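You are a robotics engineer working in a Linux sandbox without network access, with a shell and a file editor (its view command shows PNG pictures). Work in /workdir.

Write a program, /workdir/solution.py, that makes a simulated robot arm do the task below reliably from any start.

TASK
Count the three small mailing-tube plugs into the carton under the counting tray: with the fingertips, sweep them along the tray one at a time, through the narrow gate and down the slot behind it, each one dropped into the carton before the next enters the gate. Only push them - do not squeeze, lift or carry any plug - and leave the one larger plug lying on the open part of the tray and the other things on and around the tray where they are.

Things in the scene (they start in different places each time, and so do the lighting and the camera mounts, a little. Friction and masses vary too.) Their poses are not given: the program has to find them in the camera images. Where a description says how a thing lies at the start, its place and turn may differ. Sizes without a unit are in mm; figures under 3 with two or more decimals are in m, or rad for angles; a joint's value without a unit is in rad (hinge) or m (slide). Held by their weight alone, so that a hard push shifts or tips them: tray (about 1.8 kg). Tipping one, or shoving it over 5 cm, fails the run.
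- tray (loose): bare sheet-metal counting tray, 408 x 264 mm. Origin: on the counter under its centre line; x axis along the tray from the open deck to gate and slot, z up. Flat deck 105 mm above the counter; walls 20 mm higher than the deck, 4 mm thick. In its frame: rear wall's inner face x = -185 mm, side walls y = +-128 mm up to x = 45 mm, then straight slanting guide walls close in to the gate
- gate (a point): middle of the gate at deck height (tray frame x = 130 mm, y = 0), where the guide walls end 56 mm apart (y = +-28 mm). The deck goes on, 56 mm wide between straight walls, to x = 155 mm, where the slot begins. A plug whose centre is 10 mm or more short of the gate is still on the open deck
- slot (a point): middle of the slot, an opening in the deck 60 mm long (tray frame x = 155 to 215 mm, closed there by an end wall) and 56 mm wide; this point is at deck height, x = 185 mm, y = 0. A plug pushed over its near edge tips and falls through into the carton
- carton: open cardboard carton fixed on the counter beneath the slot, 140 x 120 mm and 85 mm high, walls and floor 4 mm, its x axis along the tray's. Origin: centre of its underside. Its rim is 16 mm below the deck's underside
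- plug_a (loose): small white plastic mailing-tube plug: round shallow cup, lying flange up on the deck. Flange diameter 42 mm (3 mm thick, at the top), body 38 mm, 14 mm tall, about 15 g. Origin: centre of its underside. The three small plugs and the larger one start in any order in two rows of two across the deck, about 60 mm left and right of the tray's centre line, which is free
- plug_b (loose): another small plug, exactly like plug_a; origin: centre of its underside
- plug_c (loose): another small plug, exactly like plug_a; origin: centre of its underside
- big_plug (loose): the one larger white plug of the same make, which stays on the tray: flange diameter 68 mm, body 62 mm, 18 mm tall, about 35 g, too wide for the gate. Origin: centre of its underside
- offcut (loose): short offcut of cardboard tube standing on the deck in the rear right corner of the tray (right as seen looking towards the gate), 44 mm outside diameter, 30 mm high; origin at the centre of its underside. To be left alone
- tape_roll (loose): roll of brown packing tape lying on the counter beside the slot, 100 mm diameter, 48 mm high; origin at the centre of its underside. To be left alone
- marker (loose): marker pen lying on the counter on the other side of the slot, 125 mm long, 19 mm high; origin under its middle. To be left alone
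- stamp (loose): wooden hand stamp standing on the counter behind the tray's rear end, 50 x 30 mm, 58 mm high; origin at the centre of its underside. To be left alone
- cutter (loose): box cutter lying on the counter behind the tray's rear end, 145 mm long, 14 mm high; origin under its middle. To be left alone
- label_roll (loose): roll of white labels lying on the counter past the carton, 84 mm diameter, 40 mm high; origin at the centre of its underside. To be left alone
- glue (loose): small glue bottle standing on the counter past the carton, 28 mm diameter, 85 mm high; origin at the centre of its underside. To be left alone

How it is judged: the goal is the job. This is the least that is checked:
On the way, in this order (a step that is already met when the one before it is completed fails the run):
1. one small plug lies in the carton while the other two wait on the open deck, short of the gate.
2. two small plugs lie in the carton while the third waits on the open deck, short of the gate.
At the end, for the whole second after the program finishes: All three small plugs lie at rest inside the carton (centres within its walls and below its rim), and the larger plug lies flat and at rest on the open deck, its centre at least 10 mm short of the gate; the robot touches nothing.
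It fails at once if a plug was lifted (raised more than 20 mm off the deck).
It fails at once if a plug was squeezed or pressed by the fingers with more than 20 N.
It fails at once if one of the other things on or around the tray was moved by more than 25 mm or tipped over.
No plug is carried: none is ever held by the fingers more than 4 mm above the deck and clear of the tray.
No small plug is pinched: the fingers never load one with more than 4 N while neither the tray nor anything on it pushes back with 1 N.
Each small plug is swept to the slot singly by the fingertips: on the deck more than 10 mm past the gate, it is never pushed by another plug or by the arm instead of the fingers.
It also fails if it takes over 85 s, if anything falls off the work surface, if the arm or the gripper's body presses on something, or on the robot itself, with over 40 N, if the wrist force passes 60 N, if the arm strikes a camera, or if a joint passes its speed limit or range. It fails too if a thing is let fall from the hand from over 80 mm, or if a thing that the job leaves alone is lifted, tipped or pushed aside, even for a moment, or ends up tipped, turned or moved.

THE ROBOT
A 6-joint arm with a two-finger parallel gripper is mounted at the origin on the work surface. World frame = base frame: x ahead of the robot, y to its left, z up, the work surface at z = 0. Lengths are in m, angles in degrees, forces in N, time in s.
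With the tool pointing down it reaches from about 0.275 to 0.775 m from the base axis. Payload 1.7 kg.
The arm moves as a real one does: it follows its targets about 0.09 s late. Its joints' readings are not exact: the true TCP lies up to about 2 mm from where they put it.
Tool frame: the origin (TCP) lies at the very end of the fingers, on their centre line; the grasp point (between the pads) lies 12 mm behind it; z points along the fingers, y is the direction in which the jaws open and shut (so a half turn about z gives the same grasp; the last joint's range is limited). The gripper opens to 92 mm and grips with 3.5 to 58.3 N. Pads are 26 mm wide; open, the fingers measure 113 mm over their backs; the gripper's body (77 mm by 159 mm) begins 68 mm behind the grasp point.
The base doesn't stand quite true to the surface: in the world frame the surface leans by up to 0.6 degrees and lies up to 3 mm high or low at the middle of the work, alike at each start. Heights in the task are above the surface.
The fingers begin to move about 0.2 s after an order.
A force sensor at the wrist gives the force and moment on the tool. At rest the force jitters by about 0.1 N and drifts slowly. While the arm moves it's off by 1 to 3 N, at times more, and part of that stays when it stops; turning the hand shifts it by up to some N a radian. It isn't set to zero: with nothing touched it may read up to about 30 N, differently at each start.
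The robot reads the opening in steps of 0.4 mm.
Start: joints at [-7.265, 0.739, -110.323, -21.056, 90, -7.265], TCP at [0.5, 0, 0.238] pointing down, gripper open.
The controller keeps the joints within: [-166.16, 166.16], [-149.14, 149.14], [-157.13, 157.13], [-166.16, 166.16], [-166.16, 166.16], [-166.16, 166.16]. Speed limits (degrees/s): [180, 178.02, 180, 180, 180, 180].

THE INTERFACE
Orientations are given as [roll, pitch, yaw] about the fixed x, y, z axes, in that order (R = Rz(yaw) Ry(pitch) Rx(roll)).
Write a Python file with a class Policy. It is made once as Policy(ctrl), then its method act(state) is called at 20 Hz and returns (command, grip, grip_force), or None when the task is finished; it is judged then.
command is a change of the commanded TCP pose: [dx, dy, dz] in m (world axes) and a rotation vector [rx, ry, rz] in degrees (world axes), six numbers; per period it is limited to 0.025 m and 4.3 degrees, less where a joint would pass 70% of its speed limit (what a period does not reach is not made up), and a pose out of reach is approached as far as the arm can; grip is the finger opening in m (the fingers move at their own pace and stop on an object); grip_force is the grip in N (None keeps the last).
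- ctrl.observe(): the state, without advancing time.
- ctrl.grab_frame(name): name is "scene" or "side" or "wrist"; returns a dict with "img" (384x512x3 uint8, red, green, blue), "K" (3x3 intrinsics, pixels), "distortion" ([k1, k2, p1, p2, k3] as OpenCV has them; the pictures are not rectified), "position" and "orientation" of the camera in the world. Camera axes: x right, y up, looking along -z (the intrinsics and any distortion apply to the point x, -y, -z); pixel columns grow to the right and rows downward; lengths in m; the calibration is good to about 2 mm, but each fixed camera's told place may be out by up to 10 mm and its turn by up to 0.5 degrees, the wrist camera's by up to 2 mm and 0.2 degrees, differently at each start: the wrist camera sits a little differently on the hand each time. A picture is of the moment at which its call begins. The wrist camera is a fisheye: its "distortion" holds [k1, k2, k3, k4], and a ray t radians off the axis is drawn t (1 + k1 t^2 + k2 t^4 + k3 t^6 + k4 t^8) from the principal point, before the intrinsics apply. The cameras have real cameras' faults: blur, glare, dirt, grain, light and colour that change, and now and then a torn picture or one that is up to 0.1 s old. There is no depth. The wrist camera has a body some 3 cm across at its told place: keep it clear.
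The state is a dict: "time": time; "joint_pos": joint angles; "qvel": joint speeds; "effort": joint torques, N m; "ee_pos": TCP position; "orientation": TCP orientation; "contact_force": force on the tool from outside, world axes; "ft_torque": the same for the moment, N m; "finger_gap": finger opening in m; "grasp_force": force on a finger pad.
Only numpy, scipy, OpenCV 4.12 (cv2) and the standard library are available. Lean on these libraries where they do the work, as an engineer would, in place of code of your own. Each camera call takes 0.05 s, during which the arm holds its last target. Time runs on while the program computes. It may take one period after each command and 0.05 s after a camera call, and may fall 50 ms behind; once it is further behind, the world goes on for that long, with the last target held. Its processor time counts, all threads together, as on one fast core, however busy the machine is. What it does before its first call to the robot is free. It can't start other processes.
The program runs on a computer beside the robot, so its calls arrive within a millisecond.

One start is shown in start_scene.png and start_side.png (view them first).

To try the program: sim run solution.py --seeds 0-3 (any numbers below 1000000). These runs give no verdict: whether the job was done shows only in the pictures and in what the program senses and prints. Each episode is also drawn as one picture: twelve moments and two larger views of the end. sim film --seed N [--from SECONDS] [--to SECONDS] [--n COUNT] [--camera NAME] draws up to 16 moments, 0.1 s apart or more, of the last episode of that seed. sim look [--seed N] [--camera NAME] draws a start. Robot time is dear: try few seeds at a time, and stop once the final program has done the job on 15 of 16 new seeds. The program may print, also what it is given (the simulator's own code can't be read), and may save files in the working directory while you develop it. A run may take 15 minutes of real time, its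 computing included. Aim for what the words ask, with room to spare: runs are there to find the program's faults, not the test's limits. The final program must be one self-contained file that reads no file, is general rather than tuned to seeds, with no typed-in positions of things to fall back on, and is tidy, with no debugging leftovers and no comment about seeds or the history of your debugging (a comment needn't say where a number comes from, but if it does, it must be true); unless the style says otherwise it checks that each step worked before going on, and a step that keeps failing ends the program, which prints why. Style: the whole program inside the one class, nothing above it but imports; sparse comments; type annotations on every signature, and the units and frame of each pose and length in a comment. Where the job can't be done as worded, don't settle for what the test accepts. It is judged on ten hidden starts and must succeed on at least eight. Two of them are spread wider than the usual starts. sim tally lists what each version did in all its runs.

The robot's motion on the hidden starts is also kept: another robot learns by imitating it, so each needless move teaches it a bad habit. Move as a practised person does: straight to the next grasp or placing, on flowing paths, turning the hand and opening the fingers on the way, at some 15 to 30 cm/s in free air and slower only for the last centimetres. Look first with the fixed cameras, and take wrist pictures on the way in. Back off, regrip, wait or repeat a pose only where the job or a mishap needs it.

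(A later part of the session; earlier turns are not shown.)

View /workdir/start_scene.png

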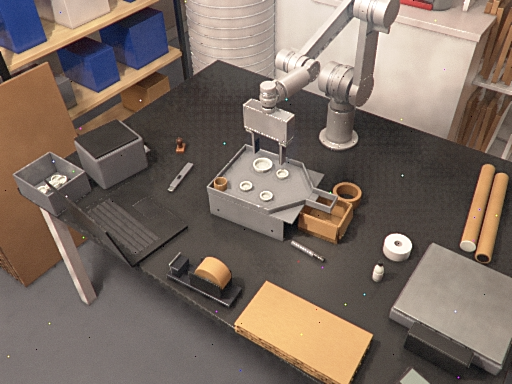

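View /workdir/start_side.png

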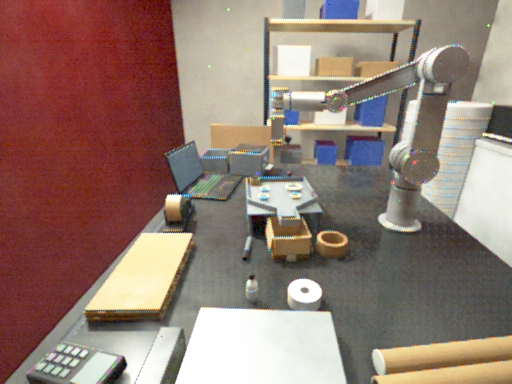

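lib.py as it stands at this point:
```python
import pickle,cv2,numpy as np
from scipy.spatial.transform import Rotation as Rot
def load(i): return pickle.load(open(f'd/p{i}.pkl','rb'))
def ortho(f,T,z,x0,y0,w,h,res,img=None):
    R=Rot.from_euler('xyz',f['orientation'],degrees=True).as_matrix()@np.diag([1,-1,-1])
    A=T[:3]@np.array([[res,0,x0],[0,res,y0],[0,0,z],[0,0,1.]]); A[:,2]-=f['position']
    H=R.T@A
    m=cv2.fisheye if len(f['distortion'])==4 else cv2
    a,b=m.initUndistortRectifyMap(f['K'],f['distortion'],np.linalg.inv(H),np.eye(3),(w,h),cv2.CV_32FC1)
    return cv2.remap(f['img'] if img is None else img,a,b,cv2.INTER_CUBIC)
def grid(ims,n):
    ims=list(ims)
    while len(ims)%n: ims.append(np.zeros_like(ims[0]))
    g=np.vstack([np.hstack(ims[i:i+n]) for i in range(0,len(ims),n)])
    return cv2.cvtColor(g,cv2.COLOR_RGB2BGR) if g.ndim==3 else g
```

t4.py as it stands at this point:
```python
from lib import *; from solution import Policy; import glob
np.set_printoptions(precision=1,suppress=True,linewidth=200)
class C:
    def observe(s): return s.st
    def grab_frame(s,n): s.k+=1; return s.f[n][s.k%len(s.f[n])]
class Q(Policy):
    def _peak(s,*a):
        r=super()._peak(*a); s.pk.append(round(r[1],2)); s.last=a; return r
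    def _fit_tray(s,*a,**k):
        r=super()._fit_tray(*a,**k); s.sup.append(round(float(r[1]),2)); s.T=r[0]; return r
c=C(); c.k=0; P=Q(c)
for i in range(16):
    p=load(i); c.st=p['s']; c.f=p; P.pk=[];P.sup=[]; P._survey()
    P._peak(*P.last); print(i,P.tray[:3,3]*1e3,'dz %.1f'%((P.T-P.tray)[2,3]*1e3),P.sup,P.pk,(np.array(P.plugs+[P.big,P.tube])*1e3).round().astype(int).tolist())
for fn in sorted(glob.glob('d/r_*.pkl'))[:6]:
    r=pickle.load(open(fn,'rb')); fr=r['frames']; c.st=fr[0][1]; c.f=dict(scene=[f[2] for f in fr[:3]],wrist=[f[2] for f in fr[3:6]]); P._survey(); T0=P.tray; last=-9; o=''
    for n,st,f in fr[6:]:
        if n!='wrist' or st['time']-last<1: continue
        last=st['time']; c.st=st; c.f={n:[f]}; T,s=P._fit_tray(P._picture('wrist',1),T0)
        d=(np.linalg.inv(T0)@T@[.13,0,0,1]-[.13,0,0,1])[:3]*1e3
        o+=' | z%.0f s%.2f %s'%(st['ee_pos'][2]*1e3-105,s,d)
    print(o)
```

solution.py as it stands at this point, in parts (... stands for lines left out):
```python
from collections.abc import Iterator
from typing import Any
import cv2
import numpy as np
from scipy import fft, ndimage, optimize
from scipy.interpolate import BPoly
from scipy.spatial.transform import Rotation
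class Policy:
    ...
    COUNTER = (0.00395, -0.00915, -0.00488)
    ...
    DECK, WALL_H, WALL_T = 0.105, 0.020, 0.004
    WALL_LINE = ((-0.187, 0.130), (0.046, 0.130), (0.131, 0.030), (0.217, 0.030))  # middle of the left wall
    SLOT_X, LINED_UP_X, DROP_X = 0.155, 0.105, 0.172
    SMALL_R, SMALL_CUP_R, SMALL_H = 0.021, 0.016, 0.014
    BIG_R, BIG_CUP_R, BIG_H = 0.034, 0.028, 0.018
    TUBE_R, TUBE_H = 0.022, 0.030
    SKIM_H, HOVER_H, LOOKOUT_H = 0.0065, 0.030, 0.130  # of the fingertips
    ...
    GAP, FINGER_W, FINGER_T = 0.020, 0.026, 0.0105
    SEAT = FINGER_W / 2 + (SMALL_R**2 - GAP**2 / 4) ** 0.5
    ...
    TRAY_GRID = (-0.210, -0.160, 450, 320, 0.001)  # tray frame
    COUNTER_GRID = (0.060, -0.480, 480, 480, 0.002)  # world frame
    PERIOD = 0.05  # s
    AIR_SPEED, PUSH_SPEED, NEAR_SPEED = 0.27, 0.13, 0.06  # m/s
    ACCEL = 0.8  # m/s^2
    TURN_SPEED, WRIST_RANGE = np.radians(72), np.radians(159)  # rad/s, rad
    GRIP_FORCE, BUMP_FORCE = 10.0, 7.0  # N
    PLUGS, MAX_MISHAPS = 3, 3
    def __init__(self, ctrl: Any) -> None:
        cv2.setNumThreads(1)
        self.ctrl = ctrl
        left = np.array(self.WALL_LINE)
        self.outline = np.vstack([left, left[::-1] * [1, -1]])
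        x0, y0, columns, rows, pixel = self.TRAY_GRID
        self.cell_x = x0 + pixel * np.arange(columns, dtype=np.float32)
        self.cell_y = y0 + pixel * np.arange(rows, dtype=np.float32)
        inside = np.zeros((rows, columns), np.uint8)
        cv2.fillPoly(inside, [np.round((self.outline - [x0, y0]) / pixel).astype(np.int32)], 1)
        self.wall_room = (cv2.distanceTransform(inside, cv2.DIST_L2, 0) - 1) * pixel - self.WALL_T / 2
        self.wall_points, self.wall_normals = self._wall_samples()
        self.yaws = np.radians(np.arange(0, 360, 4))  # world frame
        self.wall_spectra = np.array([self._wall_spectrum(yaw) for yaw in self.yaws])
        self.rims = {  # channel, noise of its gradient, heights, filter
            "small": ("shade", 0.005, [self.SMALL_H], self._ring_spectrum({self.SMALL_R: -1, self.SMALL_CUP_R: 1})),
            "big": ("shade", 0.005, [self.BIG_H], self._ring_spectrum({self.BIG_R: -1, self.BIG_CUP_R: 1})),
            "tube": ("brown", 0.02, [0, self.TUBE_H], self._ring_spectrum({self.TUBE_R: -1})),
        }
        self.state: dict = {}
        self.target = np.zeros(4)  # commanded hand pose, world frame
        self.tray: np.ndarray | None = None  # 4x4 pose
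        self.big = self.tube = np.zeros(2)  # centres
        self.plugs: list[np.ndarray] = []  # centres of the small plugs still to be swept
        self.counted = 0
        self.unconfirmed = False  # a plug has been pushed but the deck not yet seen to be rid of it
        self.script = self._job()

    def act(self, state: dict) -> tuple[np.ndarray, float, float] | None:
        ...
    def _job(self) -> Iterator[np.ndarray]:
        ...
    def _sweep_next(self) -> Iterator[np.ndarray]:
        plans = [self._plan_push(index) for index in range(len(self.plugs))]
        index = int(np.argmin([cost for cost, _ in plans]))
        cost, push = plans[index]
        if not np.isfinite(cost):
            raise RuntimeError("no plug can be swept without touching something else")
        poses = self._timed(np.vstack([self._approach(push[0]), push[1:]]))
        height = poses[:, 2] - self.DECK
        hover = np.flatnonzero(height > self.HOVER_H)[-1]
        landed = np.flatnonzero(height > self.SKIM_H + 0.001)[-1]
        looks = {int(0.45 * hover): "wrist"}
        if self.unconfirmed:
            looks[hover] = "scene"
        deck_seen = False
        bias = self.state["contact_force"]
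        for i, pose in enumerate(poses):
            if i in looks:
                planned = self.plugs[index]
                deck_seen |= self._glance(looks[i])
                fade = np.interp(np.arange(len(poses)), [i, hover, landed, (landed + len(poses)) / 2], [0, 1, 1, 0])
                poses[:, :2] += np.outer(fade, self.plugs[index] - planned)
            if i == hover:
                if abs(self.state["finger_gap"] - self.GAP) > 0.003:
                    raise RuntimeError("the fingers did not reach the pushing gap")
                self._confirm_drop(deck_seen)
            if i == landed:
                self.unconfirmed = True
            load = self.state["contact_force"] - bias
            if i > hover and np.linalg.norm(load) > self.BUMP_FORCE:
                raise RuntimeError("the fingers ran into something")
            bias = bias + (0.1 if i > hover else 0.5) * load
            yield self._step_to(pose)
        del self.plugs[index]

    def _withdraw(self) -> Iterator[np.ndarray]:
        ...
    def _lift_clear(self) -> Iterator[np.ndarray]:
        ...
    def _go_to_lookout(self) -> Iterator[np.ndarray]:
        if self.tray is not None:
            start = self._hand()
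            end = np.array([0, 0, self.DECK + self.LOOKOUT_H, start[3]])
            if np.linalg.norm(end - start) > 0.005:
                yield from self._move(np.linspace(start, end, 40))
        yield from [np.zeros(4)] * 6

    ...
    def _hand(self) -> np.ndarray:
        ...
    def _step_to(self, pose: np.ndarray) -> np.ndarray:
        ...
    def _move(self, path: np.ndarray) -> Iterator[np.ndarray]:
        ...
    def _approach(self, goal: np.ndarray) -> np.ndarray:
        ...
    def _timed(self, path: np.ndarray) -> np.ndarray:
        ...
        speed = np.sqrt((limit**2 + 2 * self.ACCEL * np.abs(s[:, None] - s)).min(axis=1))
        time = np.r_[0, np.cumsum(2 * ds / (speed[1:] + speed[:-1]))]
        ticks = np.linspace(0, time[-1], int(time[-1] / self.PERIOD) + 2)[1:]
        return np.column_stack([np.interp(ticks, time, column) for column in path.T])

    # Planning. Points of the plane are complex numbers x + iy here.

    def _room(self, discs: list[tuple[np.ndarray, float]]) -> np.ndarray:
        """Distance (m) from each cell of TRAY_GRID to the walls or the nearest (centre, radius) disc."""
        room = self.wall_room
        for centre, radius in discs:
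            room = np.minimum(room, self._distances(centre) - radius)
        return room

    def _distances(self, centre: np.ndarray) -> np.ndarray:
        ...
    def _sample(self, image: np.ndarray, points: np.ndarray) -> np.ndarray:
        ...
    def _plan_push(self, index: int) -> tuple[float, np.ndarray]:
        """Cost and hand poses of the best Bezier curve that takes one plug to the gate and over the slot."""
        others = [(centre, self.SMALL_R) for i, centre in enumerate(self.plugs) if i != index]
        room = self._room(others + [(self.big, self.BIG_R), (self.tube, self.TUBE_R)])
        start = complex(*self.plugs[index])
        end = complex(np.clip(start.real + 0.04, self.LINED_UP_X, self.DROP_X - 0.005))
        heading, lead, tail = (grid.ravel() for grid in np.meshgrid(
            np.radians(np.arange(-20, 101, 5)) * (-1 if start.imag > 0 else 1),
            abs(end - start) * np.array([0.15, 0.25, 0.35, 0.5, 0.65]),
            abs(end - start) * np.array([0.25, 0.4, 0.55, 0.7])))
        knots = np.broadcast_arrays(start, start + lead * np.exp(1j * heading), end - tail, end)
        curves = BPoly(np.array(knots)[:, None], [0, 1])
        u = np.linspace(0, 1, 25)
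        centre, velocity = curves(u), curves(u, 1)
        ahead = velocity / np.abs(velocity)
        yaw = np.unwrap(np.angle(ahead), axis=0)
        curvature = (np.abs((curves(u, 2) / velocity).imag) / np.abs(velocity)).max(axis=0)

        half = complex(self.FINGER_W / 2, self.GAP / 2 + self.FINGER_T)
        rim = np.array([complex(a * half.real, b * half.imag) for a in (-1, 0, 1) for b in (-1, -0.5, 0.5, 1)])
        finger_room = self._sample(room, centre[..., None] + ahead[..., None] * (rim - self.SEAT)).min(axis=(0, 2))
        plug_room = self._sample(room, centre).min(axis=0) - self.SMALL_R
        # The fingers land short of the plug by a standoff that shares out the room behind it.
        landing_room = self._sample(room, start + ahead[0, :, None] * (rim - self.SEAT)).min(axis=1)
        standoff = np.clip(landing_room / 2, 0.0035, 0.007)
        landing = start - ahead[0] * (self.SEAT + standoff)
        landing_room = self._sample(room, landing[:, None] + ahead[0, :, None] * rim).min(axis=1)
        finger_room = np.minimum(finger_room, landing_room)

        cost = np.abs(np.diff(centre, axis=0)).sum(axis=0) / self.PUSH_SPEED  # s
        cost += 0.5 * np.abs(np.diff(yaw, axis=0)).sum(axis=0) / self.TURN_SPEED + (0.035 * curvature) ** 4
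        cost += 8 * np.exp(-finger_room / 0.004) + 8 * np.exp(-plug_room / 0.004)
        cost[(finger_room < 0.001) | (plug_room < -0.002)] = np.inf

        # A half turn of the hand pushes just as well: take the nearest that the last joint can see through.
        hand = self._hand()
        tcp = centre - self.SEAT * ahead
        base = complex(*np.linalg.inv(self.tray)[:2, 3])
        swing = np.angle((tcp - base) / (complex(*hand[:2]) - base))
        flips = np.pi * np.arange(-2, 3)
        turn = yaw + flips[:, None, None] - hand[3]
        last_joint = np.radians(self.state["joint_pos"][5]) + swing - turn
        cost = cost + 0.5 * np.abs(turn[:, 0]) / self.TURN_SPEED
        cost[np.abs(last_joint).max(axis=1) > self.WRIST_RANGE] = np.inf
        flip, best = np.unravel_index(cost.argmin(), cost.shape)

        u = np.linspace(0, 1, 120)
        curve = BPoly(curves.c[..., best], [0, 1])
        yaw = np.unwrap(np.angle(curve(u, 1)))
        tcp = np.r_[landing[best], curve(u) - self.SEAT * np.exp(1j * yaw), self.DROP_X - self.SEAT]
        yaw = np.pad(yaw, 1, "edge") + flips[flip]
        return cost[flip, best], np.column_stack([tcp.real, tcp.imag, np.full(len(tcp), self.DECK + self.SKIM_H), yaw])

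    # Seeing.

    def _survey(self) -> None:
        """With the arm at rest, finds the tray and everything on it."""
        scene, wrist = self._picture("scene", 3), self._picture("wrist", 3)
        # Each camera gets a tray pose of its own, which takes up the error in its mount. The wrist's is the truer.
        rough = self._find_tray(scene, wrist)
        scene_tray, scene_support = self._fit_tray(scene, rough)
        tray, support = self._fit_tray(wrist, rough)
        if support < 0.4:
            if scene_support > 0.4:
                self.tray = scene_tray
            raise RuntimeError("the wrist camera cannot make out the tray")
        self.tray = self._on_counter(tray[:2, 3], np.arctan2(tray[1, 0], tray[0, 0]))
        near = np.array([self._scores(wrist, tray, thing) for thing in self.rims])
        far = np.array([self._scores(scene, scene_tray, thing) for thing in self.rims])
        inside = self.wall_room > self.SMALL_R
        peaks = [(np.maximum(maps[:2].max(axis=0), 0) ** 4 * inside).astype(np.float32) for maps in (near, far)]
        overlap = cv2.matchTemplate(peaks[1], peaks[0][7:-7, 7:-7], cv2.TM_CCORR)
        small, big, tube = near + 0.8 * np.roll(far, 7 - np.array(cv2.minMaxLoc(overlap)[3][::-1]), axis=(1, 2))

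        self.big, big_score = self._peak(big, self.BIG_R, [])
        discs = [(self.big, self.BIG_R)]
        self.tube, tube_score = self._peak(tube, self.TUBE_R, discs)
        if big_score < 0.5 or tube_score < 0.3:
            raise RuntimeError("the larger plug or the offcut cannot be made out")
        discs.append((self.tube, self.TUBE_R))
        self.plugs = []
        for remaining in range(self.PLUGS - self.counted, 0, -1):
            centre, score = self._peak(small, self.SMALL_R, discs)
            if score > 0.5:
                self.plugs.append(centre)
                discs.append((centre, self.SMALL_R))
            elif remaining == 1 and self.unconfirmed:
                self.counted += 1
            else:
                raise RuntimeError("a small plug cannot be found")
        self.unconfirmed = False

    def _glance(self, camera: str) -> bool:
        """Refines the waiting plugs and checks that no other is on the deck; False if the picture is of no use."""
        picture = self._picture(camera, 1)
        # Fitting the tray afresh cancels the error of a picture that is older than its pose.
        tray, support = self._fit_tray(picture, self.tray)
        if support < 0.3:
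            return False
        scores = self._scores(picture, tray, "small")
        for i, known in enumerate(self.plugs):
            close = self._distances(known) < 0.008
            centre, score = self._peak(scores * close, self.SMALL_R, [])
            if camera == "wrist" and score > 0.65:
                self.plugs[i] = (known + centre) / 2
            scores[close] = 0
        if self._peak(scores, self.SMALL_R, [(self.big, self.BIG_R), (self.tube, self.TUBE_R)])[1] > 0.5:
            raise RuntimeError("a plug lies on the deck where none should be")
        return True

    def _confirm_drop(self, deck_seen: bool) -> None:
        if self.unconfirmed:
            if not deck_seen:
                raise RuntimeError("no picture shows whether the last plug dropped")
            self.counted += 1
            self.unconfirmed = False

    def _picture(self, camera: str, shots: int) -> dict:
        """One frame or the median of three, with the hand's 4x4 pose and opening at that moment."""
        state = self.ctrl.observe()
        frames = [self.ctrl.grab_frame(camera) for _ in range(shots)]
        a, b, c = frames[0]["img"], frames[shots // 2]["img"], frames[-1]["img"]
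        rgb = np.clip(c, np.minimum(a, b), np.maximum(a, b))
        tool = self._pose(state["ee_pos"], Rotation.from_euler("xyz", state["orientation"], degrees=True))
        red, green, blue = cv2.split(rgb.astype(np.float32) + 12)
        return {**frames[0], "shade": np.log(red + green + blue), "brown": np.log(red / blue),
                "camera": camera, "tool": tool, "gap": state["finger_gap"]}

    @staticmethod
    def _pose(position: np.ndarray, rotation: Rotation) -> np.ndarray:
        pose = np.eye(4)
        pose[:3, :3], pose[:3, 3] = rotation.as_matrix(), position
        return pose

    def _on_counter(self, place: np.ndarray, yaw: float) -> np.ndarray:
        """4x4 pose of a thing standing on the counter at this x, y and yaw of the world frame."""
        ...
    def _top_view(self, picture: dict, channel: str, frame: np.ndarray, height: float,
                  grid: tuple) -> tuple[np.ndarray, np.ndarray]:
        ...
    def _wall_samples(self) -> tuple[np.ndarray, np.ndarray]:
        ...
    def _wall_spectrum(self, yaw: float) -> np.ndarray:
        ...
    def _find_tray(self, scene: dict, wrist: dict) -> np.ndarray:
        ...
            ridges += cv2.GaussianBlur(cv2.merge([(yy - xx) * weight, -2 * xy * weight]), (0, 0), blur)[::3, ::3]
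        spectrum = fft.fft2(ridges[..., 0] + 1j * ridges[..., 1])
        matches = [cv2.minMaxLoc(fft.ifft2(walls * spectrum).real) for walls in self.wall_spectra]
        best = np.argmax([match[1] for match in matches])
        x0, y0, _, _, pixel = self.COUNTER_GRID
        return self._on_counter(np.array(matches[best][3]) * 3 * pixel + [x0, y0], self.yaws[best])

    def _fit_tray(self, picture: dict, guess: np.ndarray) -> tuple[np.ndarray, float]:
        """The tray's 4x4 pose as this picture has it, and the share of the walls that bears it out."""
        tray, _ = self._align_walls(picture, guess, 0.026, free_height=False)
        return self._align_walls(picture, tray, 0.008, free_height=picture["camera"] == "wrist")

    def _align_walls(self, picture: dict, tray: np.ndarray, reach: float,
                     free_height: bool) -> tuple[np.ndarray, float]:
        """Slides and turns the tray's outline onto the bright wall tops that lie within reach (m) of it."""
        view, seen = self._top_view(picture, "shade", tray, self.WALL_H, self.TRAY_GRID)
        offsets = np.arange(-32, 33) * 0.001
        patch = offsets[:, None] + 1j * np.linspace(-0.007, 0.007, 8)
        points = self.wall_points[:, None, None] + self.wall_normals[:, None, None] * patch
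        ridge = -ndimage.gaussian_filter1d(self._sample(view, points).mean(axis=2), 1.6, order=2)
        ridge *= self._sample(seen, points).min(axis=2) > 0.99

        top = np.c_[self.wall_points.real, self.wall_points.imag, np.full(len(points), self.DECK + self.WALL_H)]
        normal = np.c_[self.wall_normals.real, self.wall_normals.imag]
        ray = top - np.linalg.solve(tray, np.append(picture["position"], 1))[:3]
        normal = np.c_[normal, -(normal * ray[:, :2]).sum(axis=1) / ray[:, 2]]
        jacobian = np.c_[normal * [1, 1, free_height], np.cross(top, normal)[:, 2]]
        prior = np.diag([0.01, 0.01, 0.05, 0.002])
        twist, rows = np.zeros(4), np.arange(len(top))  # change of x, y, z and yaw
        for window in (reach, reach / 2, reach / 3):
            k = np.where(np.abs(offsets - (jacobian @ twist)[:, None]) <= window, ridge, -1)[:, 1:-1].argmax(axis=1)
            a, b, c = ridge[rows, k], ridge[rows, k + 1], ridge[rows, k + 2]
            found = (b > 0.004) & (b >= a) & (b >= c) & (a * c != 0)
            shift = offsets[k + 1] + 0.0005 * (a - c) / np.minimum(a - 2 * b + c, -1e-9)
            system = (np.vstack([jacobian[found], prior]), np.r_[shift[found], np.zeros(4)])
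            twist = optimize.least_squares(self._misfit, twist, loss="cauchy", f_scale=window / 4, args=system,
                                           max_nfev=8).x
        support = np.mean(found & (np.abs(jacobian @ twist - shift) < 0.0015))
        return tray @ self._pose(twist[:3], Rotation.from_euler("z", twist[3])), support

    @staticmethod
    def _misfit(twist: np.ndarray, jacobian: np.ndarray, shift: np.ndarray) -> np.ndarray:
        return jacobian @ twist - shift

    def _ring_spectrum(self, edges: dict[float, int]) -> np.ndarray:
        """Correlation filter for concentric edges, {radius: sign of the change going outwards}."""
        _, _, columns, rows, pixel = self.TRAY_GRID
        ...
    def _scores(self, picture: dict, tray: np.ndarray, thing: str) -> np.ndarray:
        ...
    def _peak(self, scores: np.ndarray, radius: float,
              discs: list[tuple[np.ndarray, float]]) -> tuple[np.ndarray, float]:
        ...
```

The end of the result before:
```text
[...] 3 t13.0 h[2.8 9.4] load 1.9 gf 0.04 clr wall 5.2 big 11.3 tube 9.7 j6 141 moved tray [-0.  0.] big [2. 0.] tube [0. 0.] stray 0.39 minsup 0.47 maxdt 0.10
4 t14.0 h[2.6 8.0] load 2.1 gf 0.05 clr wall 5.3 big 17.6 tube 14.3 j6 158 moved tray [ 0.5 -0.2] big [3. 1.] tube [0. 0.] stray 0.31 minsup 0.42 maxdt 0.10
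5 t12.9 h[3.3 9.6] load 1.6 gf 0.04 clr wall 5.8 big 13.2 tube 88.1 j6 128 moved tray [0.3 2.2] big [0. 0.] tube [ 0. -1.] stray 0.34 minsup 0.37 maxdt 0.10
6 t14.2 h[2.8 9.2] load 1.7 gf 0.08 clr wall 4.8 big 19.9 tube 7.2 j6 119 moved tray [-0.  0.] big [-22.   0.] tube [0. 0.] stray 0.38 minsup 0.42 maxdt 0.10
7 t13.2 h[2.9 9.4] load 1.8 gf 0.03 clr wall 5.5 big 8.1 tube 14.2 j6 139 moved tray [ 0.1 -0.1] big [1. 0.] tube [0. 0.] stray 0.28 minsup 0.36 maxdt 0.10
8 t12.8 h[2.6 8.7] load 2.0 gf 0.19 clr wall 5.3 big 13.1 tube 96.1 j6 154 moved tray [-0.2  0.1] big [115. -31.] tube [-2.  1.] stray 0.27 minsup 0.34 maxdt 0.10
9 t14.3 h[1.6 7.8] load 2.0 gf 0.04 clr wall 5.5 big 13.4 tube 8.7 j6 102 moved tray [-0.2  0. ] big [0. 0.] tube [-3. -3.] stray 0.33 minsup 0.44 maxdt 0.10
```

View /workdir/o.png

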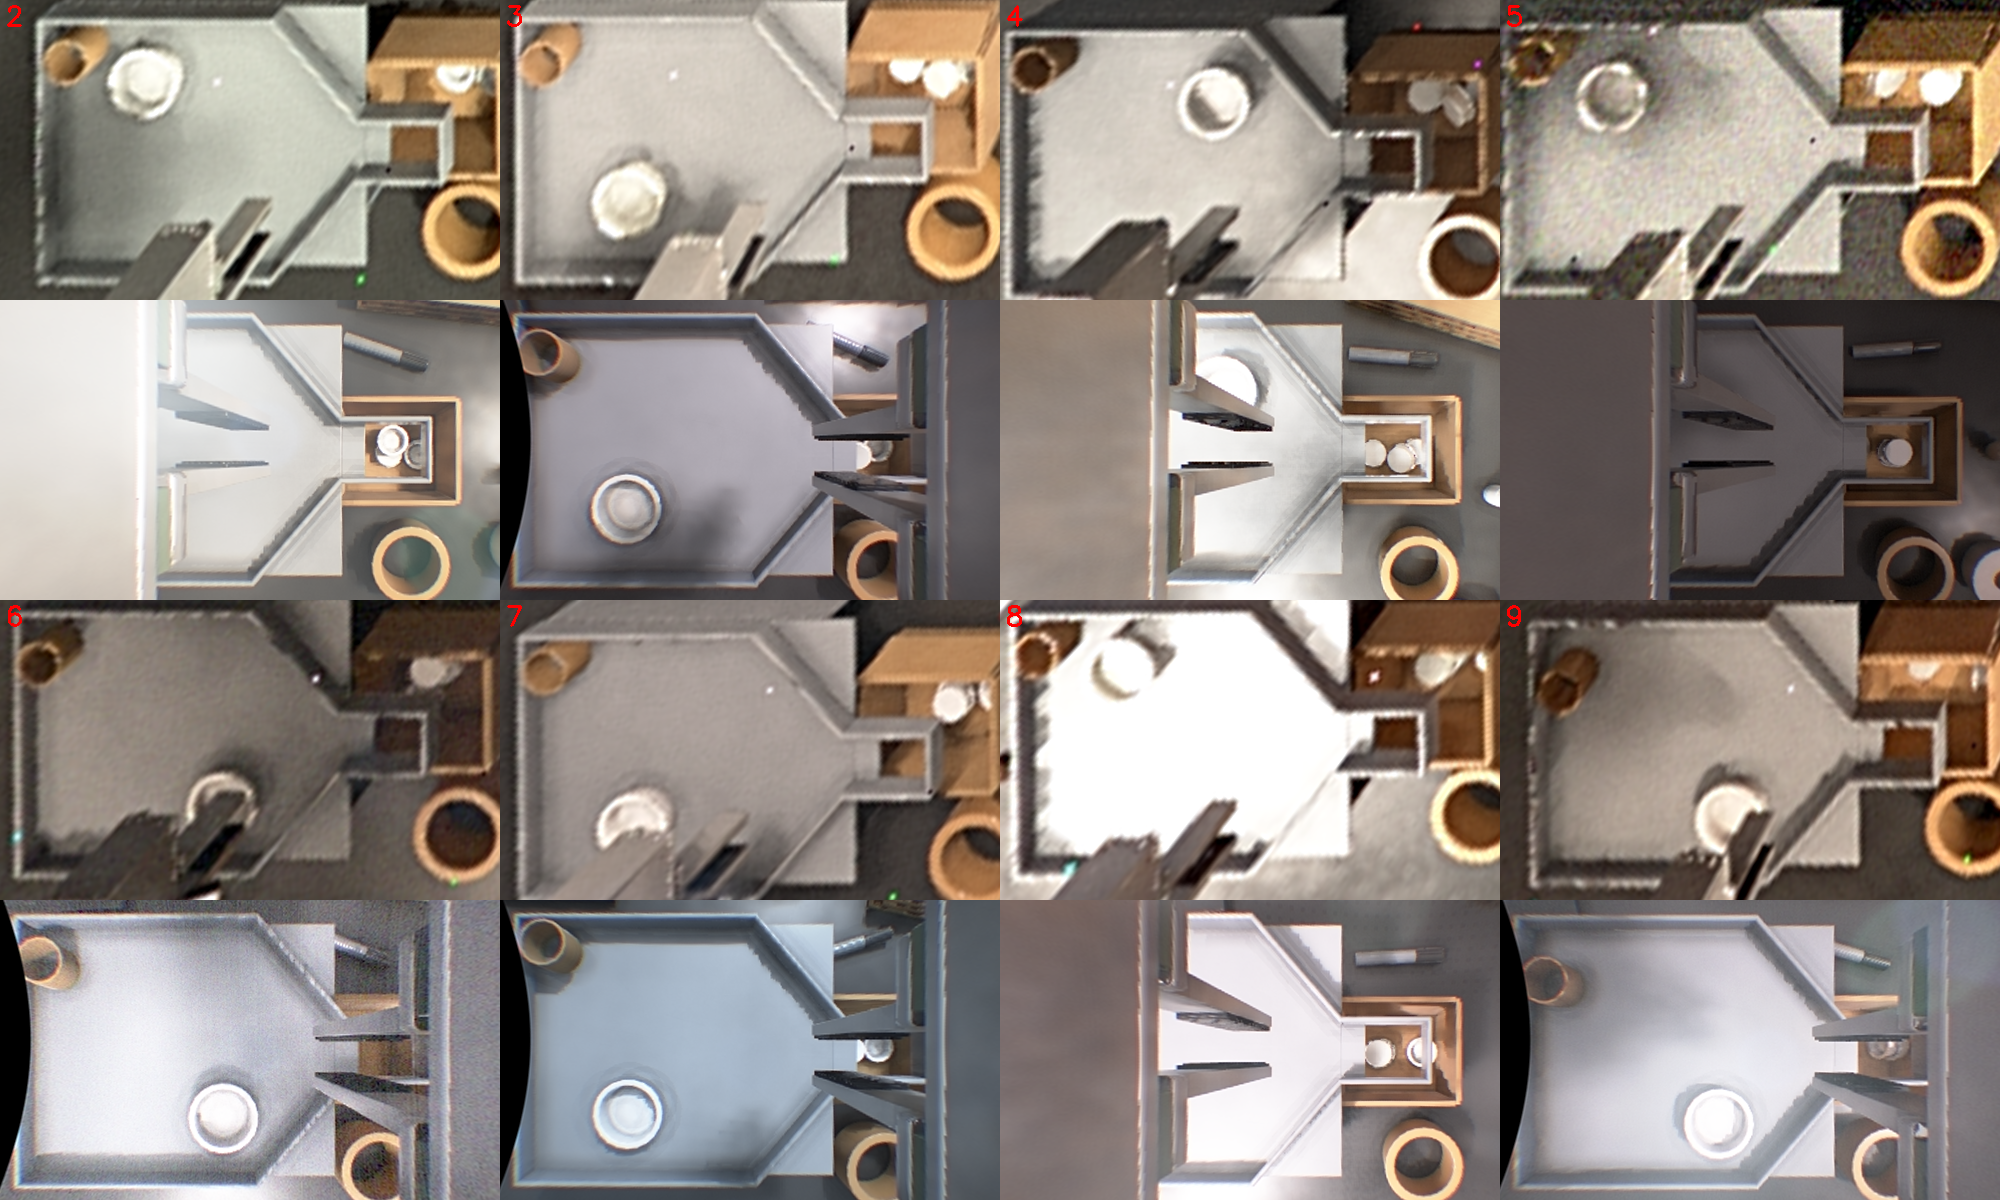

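```bash
cd /workdir; cat > t5.py <<'E'
from lib import *; from solution import Policy
np.set_printoptions(precision=1,suppress=True,linewidth=220)
class C:
    def observe(s): return s.st
    def grab_frame(s,n): return s.f
c=C(); P=Policy(c); ims=[]
r=pickle.load(open('d/r_221180606.pkl','rb')); print([e for e in r['ev'] if 0<e[1]])
for fn,sel in (('d/r_221180606.pkl',range(6,12)),('d/r_221205732.pkl',[3,4,-2,-1,0,-4])):
    r=pickle.load(open(fn,'rb')); T0=r['log'][1]['tray']
    for k in sel:
        n,c.st,c.f=r['frames'][k]; pic=P._picture(n,1); T,s=P._fit_tray(pic,T0); print(n,c.st['time'],s,(np.linalg.inv(T0)@T)[:3,3]*1e3)
        im=ortho(c.f,T,.125,-.21,-.15,500,300,.001); cv2.polylines(im,[np.round((P.outline+[.21,.15])*1e3).astype(np.int32)],True,(255,0,0)); ims.append(im)
cv2.imwrite('o.png',grid(ims,3))
E
python3 t5.py
```

View /workdir/o.png

```text
[('fit', 0.7833, 'wrist', [-0.3, -0.3, 1.2], 0.88), ('peak', 0.7833, [0.0, 58.0], 0.87), ('peak', 0.7833, [12.0, -59.0], 0.85), ('peak', 0.7833, [-90.0, 56.0], 0.82), ('peak', 0.7833, [125.0, 1.0], 0.22), ('fit', 4.2333, 'wrist', [1.7, -1.4, 3.6], 0.38), ('peak', 4.2333, [11.0, -62.0], 0.0), ('peak', 4.2333, [-87.0, 57.0], 0.0), ('peak', 4.2333, [117.0, 7.0], 0.2), ('fit', 4.9833, 'scene', [5.7, 15.3, -0.1], 0.68), ('peak', 4.9833, [15.0, -61.0], 0.64), ('peak', 4.9833, [-86.0, 55.0], 0.23), ('peak', 4.9833, [19.0, -62.0], 0.36), ('fit', 8.0333, 'wrist', [1.8, -2.0, 2.3], 0.44), ('peak', 8.0333, [-93.0, 57.0], 0.0), ('peak', 8.0333, [35.0, 82.0], 0.18), ('fit', 8.8833, 'scene', [5.5, 15.0, -0.1], 0.75), ('peak', 8.8833, [-85.0, 54.0], 0.65), ('peak', 8.8833, [-83.0, 53.0], 0.55), ('fit', 10.5833, 'scene', [5.3, 18.2, -0.1], 0.62), ('fit', 10.5833, 'wrist', [1.6, -1.4, 2.2], 0.68), ('peak', 10.5833, [-84.0, -63.0], 1.05), ('peak', 10.5833, [-152.0, -97.0], 0.42), ('peak', 10.5833, [-89.0, 57.0], 0.55), ('peak', 10.5833, [138.0, -2.0], 0.41), ('fit', 11.35, 'wrist', [-0.5, -1.0, 1.9], 0.71), ('peak', 11.35,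 [-88.0, 56.0], 0.21), ('peak', 11.35, [136.0, 0.0], 0.34), ('fit', 15.65, 'scene', [3.6, 19.2, -0.2], 0.58), ('peak', 15.65, [139.0, -7.0], 0.29), ('fit', 15.65, 'wrist', [0.6, -0.3, 2.1], 0.49), ('peak', 15.65, [119.0, 7.0], 0.16)]
wrist 0.7833 0.8767123287671232 [-0.3  0.3  1.2]
wrist 4.2333 0.3835616438356164 [-1.3 -1.8  3.6]
scene 4.9833 0.684931506849315 [15.6 -5.   0. ]
wrist 8.0333 0.4383561643835616 [-2.  -1.9  2.3]
scene 8.8833 0.7534246575342466 [15.3 -4.8  0. ]
scene 10.5833 0.6712328767123288 [15.6 -4.5  0. ]
wrist 0.15 0.8904109589041096 [-0.  -0.   3.1]
wrist 0.2 0.8904109589041096 [0. 0. 3.]
wrist 14.4833 0.6164383561643836 [21.8  0.1  4. ]
wrist 14.5333 0.5616438356164384 [-1.2  0.3  3.8]
scene 0.0 0.9041095890410958 [-1.2 -9.9  0. ]
scene 14.3833 0.7808219178082192 [-1.1 -9.9  0. ]
```

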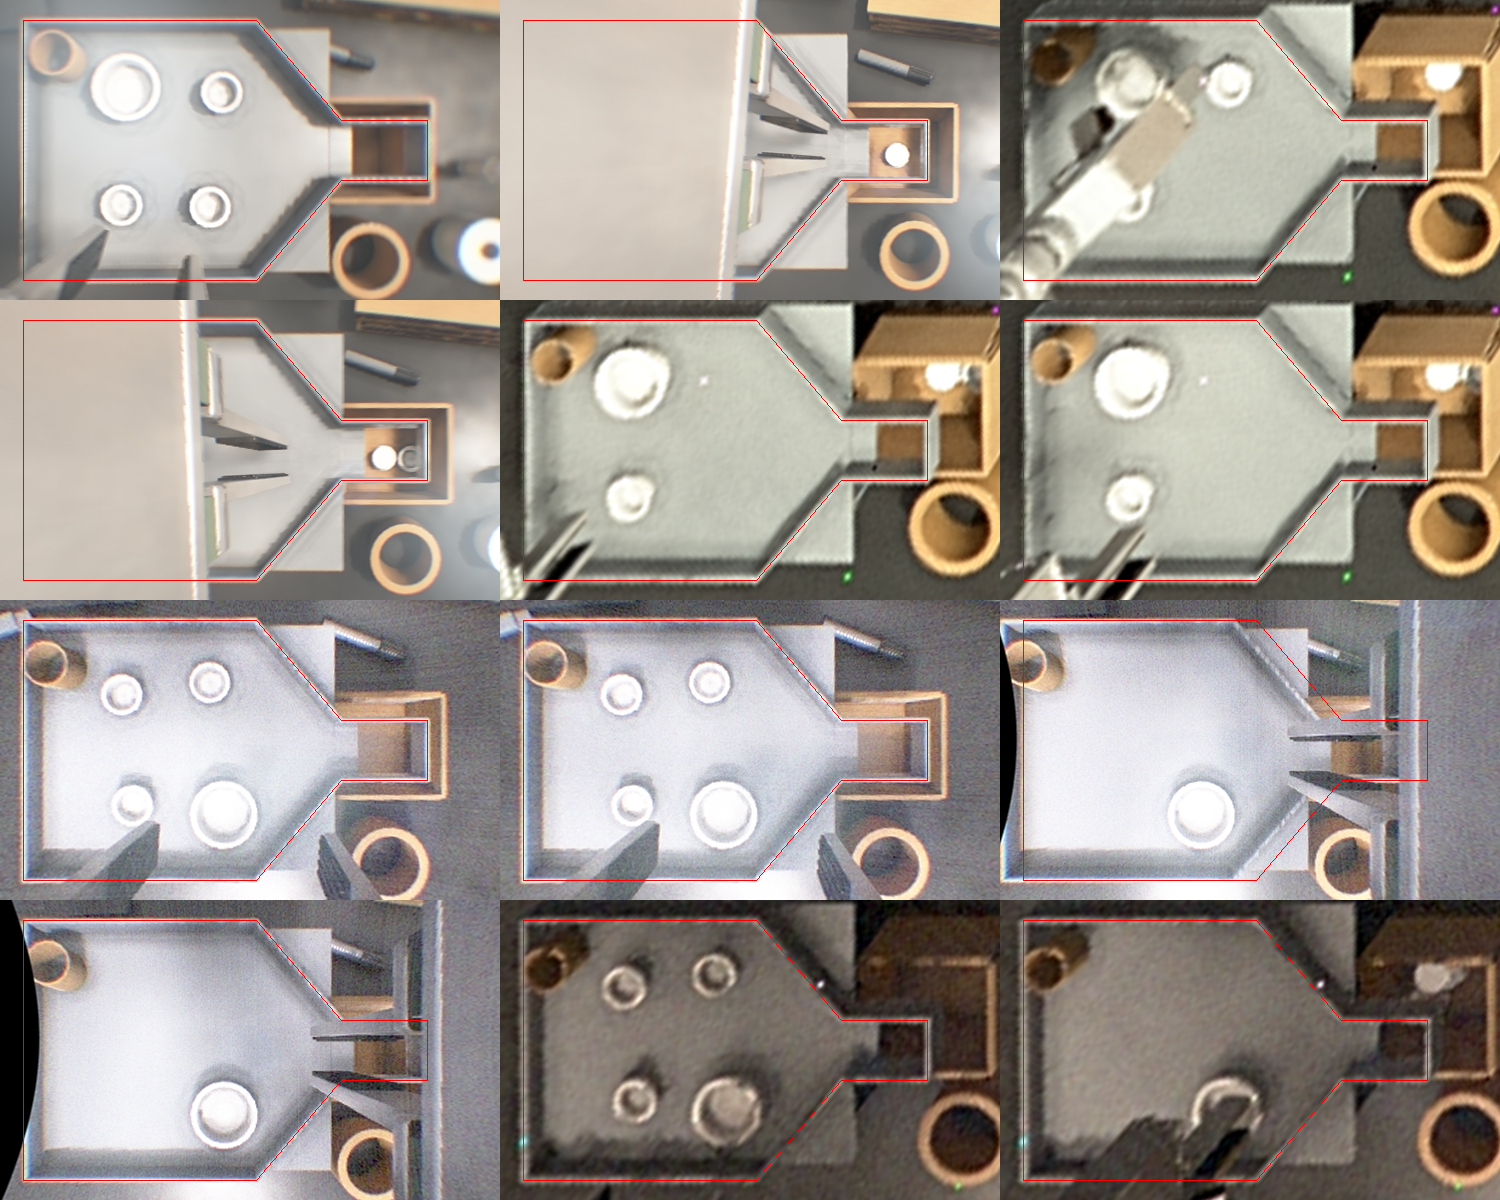

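```bash
cd /workdir; cp solution.py old.py; python3 - <<'E'
s=open('solution.py').read()
def rep(a,b):
    global s
    assert s.count(a)==1,(a,s.count(a)); s=s.replace(a,b)
def between(a,b,new):
    global s
    i=s.index(a); j=s.index(b,i); s=s[:i]+new+s[j:]
between("    def _survey(","    def _confirm_drop(",'''    def _survey(self) -> None:
        """With the arm at rest, finds the tray and everything on it."""
        scene, wrist = self._picture("scene", 3), self._picture("wrist", 3)
        rough = self._find_tray(scene, wrist)
        tray, support = self._fit_tray(wrist, rough, 0.012)
        if support < 0.45:
            if self._fit_tray(scene, rough, 0.024)[1] > 0.45:
                self.tray = rough  # good enough to go and look from above
            raise RuntimeError("the wrist camera cannot make out the tray")
        self.tray = self._on_counter(tray[:2, 3], np.arctan2(tray[1, 0], tray[0, 0]))

        # The scene camera's place is less well known: shift its view until its plugs lie on the wrist camera's.
        near = np.array([self._scores(wrist, tray, thing) for thing in self.rims])
        far = np.array([self._scores(scene, self.tray, thing) for thing in self.rims])
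        near_peaks, far_peaks = (np.maximum(maps[:2].max(axis=0), 0) ** 4 for maps in (near, far))
        near_peaks *= (self.wall_room > self.SMALL_R) & (self.cell_x < self.SLOT_X)
        overlap = cv2.matchTemplate(far_peaks, near_peaks[32:-32, 32:-32], cv2.TM_CCORR)
        shift = np.array(cv2.minMaxLoc(overlap)[3]) - 32  # columns, rows
        self.scene_tray = self.tray @ self._pose(np.append(shift * self.TRAY_GRID[4], 0), Rotation.identity())
        small, big, tube = near + 0.8 * np.roll(far, -shift, axis=(2, 1))

        self.big, big_score = self._peak(big, self.BIG_R, [])
        self.tube, tube_score = self._peak(tube, self.TUBE_R, [(self.big, self.BIG_R)])
        if big_score < 0.5 or tube_score < 0.3:
            raise RuntimeError("the larger plug or the offcut cannot be made out")
        self.plugs = []
        for _ in range(self.PLUGS):
            centre, score = self._peak(small, self.SMALL_R, self._discs(self.plugs))
            if score > 0.55:
                self.plugs.append(centre)
        if len(self.plugs) + self.counted + self.unconfirmed < self.PLUGS:
            raise RuntimeError("a small plug cannot be found")
        self.counted, self.unconfirmed = self.PLUGS - len(self.plugs), False

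    def _glance(self, camera: str) -> bool:
        """Refines the waiting plugs and checks that no other is on the deck; False if the picture is of no use."""
        picture = self._picture(camera, 1)
        tray = self.scene_tray
        if camera == "wrist":
            # Fitting the tray afresh cancels the error of a picture that is older than its pose.
            tray, support = self._fit_tray(picture, self.tray, 0.024)
            if support < 0.3:
                return False
        scores = self._scores(picture, tray, "small")
        if camera == "wrist":
            for i, known in enumerate(self.plugs):
                centre, score = self._peak(scores * (self._distances(known) < 0.008), self.SMALL_R, [])
                if score > 0.65:
                    self.plugs[i] = (known + centre) / 2
        if self._peak(scores, self.SMALL_R, self._discs(self.plugs))[1] > 0.5:
            raise RuntimeError("a plug lies on the deck where none should be")
        return True

''')
rep('''        others = [(centre, self.SMALL_R) for i, centre in enumerate(self.plugs) if i != index]
        room = self._room(others + [(self.big, self.BIG_R), (self.tube, self.TUBE_R)])
''','''        room = self._room(self._discs(self.plugs[:index] + self.plugs[index + 1:]))
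''')
rep('''    def _room(''','''    def _discs(self, plugs: list[np.ndarray]) -> list[tuple[np.ndarray, float]]:
        """Centre and radius of these small plugs and of the things that stay on the deck."""
        return [(centre, self.SMALL_R) for centre in plugs] + [(self.big, self.BIG_R), (self.tube, self.TUBE_R)]

    def _room(''')
rep("the walls or the nearest (centre, radius) disc.","the nearest wall or disc.")
rep('''        self.big = self.tube''','''        self.scene_tray = np.eye(4)  # the same as the scene camera has it
        self.big = self.tube''')
between("    def _fit_tray(","        view, seen = self._top_view(picture, \"shade\", tray, self.WALL_H, self.TRAY_GRID)",'''    def _fit_tray(self, picture: dict, tray: np.ndarray, reach: float) -> tuple[np.ndarray, float]:
        """Refines a 4x4 pose that is out by up to reach (m); also gives the share of the walls that bears it out."""
        offsets, ridge = self._wall_profiles(picture, tray)
        rows = np.arange(len(ridge))
        top = np.c_[self.wall_points.real, self.wall_points.imag, np.full(len(rows), self.DECK + self.WALL_H)]
        normal = np.c_[self.wall_normals.real, self.wall_normals.imag]
        ray = top - np.linalg.solve(tray, np.append(picture["position"], 1))[:3]
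        normal = np.c_[normal, -(normal * ray[:, :2]).sum(axis=1) / ray[:, 2]]
        jacobian = np.c_[normal, np.cross(top, normal)[:, 2]]  # of each wall's offset by x, y, z and yaw

        slides = np.arange(-reach, reach + 0.001, 0.002)
        twists = np.reshape(np.meshgrid(slides, slides, [0, 0.003], np.radians(np.arange(-3, 3.1, 0.75))), (4, -1))
        cells = np.clip(np.round((jacobian @ twists - offsets[0]) / 0.001).astype(int), 0, len(offsets) - 1)
        strength = ndimage.gaussian_filter1d(np.clip(ridge, 0, 0.05), 1.0)
        twist = twists[:, (strength[rows[:, None], cells].sum(axis=0) * (1 - 5 * np.hypot(*twists[:2]))).argmax()]

        prior = np.diag([0.01, 0.01, 0.05, 0.002])
        for window in (0.004, 0.003):
            k = np.where(np.abs(offsets - (jacobian @ twist)[:, None]) <= window, ridge, -1)[:, 1:-1].argmax(axis=1)
            a, b, c = ridge[rows, k], ridge[rows, k + 1], ridge[rows, k + 2]
            found = (b > 0.004) & (b >= a) & (b >= c) & (a * c != 0)
            shift = offsets[k + 1] + 0.0005 * (a - c) / np.minimum(a - 2 * b + c, -1e-9)
            system = (np.vstack([jacobian[found], prior]), np.r_[shift[found], np.zeros(4)])
            twist = optimize.least_squares(self._misfit, twist, loss="cauchy", f_scale=window / 4, args=system,
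                                           max_nfev=8).x
        support = np.mean(found & (np.abs(jacobian @ twist - shift) < 0.0015))
        return tray @ self._pose(twist[:3], Rotation.from_euler("z", twist[3])), support

    def _wall_profiles(self, picture: dict, tray: np.ndarray) -> tuple[np.ndarray, np.ndarray]:
        """Offsets (m) across the walls and, for each wall point, how much of a bright ridge lies at each."""
''')
between("        ridge *= self._sample(seen","    @staticmethod\n    def _misfit",'''        return offsets, ridge * (self._sample(seen, points).min(axis=2) > 0.99)

''')
rep('"camera": camera, ','')
rep('''            end = np.array([0, 0, self.DECK + self.LOOKOUT_H, start[3]])
''','''            yaw = start[3] - self.target[3]  # as at the start, which leaves both cameras a clear view
            end = np.array([-0.07 * np.cos(yaw), -0.07 * np.sin(yaw), self.DECK + self.LOOKOUT_H, yaw])
''')
rep('''        looks = {int(0.45 * hover): "wrist"}
''','''        # Backing away from the slot with the camera on the gate's side, the hand hides the plug until late.
        camera_trails = self.unconfirmed and np.cos(push[-1, 3]) > 0
        looks = {int((0.85 if camera_trails else 0.45) * hover): "wrist"}
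''')
open('solution.py','w').write(s)
E
sed -i "s/p\['camera'\]/len(p['distortion'])/" wrap.txt
cat > t6.py <<'E'
from lib import *; import solution,old,glob,time
np.set_printoptions(precision=1,suppress=True,linewidth=220)
class C:
    def observe(s): return s.st
    def grab_frame(s,n): return s.f
c=C(); P=solution.Policy(c); O=old.Policy(c); rng=np.random.default_rng(0); res=[]
for fn in sorted(glob.glob('d/r_2211*.pkl')+glob.glob('d/r_2212*.pkl')):
    r=pickle.load(open(fn,'rb')); T0=r['log'][1]['tray']
    for j,(n,c.st,c.f) in enumerate(r['frames']):
        if n!='wrist' or j in(4,5): continue
        pic=O._picture(n,1)
        for k in range(4):
            if j==3: d=rng.uniform(-.007,.007,2); a=rng.uniform(-2.5,2.5); reach=.012
            else: d=np.array([rng.uniform(-.02,.02),rng.uniform(-.006,.006)])*(k>1); a=rng.uniform(-2,2)*(k>1); reach=.024
            G=T0@P._pose(np.r_[d,0],Rot.from_euler('z',a,degrees=True))
            t=time.process_time(); A,sa=P._fit_tray(pic,G,reach); t=time.process_time()-t; B,sb=O._fit_tray(pic,G)
            e=lambda X: np.linalg.norm((X@[.05,0,0,1]-T0@[.05,0,0,1])[:2])*1e3
            res.append((0 if j==3 else 1+(k>1),e(A),sa,e(B),sb,t))
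R=np.array(res)
for g in range(3):
    r=R[R[:,0]==g]; print(g,len(r),'new bad %d (accepted %d) med %.2f max good %.1f rejected %d| old bad %d med %.2f | cpu %.3f'%((r[:,1]>6).sum(),((r[:,1]>6)&(r[:,2]>.3)).sum(),np.median(r[:,1]),r[r[:,1]<6,1].max(),(r[:,2]<.3).sum(),(r[:,3]>6).sum(),np.median(r[:,3]),r[:,5].mean()))
E
python3 t6.py; python3 t4.py 2>&1 | head -16
```

```text
0 32 new bad 0 (accepted 0) med 0.12 max good 0.3 rejected 0| old bad 0 med 0.01 | cpu 0.032
1 120 new bad 2 (accepted 2) med 1.70 max good 5.7 rejected 0| old bad 10 med 1.86 | cpu 0.095
2 120 new bad 3 (accepted 3) med 1.71 max good 5.9 rejected 0| old bad 9 med 1.74 | cpu 0.094
0 [499.7 -54.1  -2.4] dz 2.4 [0.79] [1.54, 0.7, 1.58, 1.55, 1.41, 1.41] [[-83, 55], [-87, -59], [3, 62], [-1, -66], [-158, -68]]
1 [559.2  76.   -3.4] dz 3.3 [0.89] [1.31, 0.74, 1.36, 1.35, 1.28, 1.28] [[-2, 62], [-86, -62], [1, -61], [-81, 57], [-158, -92]]
2 [566.2  52.6  -3.1] dz 1.7 [0.86] [1.22, 0.56, 1.31, 1.31, 1.28, 1.28] [[0, 58], [11, -59], [-91, 56], [-85, -64], [-154, -95]]
3 [538.3  95.1  -3.6] dz 3.4 [0.82] [0.8, 0.81, 1.19, 1.11, 0.97, 0.97] [[-78, -66], [11, -65], [-83, 61], [-2, 63], [-158, -67]]
4 [508.3 100.1  -3.8] dz 1.6 [0.79] [1.49, 0.67, 1.5, 1.47, 0.89, 0.89] [[-92, 71], [3, -64], [-2, 62], [-86, -57], [-156, -101]]
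5 [539.  114.5  -3.8] dz 0.2 [0.9] [1.5, 0.63, 1.42, 1.22, 1.14, 1.14] [[-87, -60], [6, 61], [-79, 64], [12, -57], [-156, -99]]
6 [546.4  -6.9  -2.7] dz 2.6 [0.85] [1.31, 0.63, 1.53, 1.53, 1.48, 1.48] [[-88, -65], [13, -59], [2, 70], [-79, 63], [-155, -102]]
7 [544.1 -42.6  -2.3] dz 3.1 [0.89] [1.35, 0.66, 1.52, 1.46, 1.2, 1.2] [[-2, -69], [-92, -56], [-81, 57], [14, 65], [-159, -85]]
8 [ 532.9 -133.9   -1.6] dz 2.6 [0.9] [1.02, 0.6, 0.97, 0.87, 0.76, 0.76] [[9, -64], [-84, 63], [1, 59], [-86, -67], [-159, -98]]
9 [537.8 -35.1  -2.4] dz 1.0 [0.89] [1.03, 0.73, 1.43, 1.42, 1.39, 1.39] [[0, -60], [-83, -59], [6, 58], [-84, 71], [-160, -68]]
10 [572.8 -31.2  -2.3] dz 2.7 [0.95] [1.39, 0.81, 1.54, 1.51, 1.4, 1.4] [[-91, -59], [3, -60], [-91, 62], [9, 70], [-153, -65]]
11 [ 522.9 -134.4   -1.6] dz 1.7 [0.81] [1.07, 0.76, 1.45, 1.35, 1.33, 1.33] [[2, -70], [-81, -57], [-89, 68], [2, 56], [-157, -73]]
12 [558.5 -71.7  -2. ] dz 3.2 [0.89] [1.3, 0.74, 1.43, 1.24, 1.16, 1.16] [[-77, 71], [6, -70], [-90, -64], [0, 70], [-154, -83]]
13 [491.7 161.8  -4.4] dz 3.7 [0.75] [1.55, 0.58, 1.6, 1.51, 0.67, 0.67] [[4, -58], [2, 58], [-78, 68], [-91, -68], [-155, -73]]
14 [495.3  75.9  -3.6] dz 2.5 [0.75] [1.41, 0.61, 1.46, 1.31, 1.0, 1.0] [[11, -72], [-79, 57], [1, 62], [-80, -61], [-158, -82]]
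15 [563.5  45.3  -3.1] dz 2.8 [0.88] [1.42, 0.7, 1.36, 1.35, 1.29, 1.29] [[6, 57], [3, -68], [-84, -57], [-85, 71], [-158, -69]]
```

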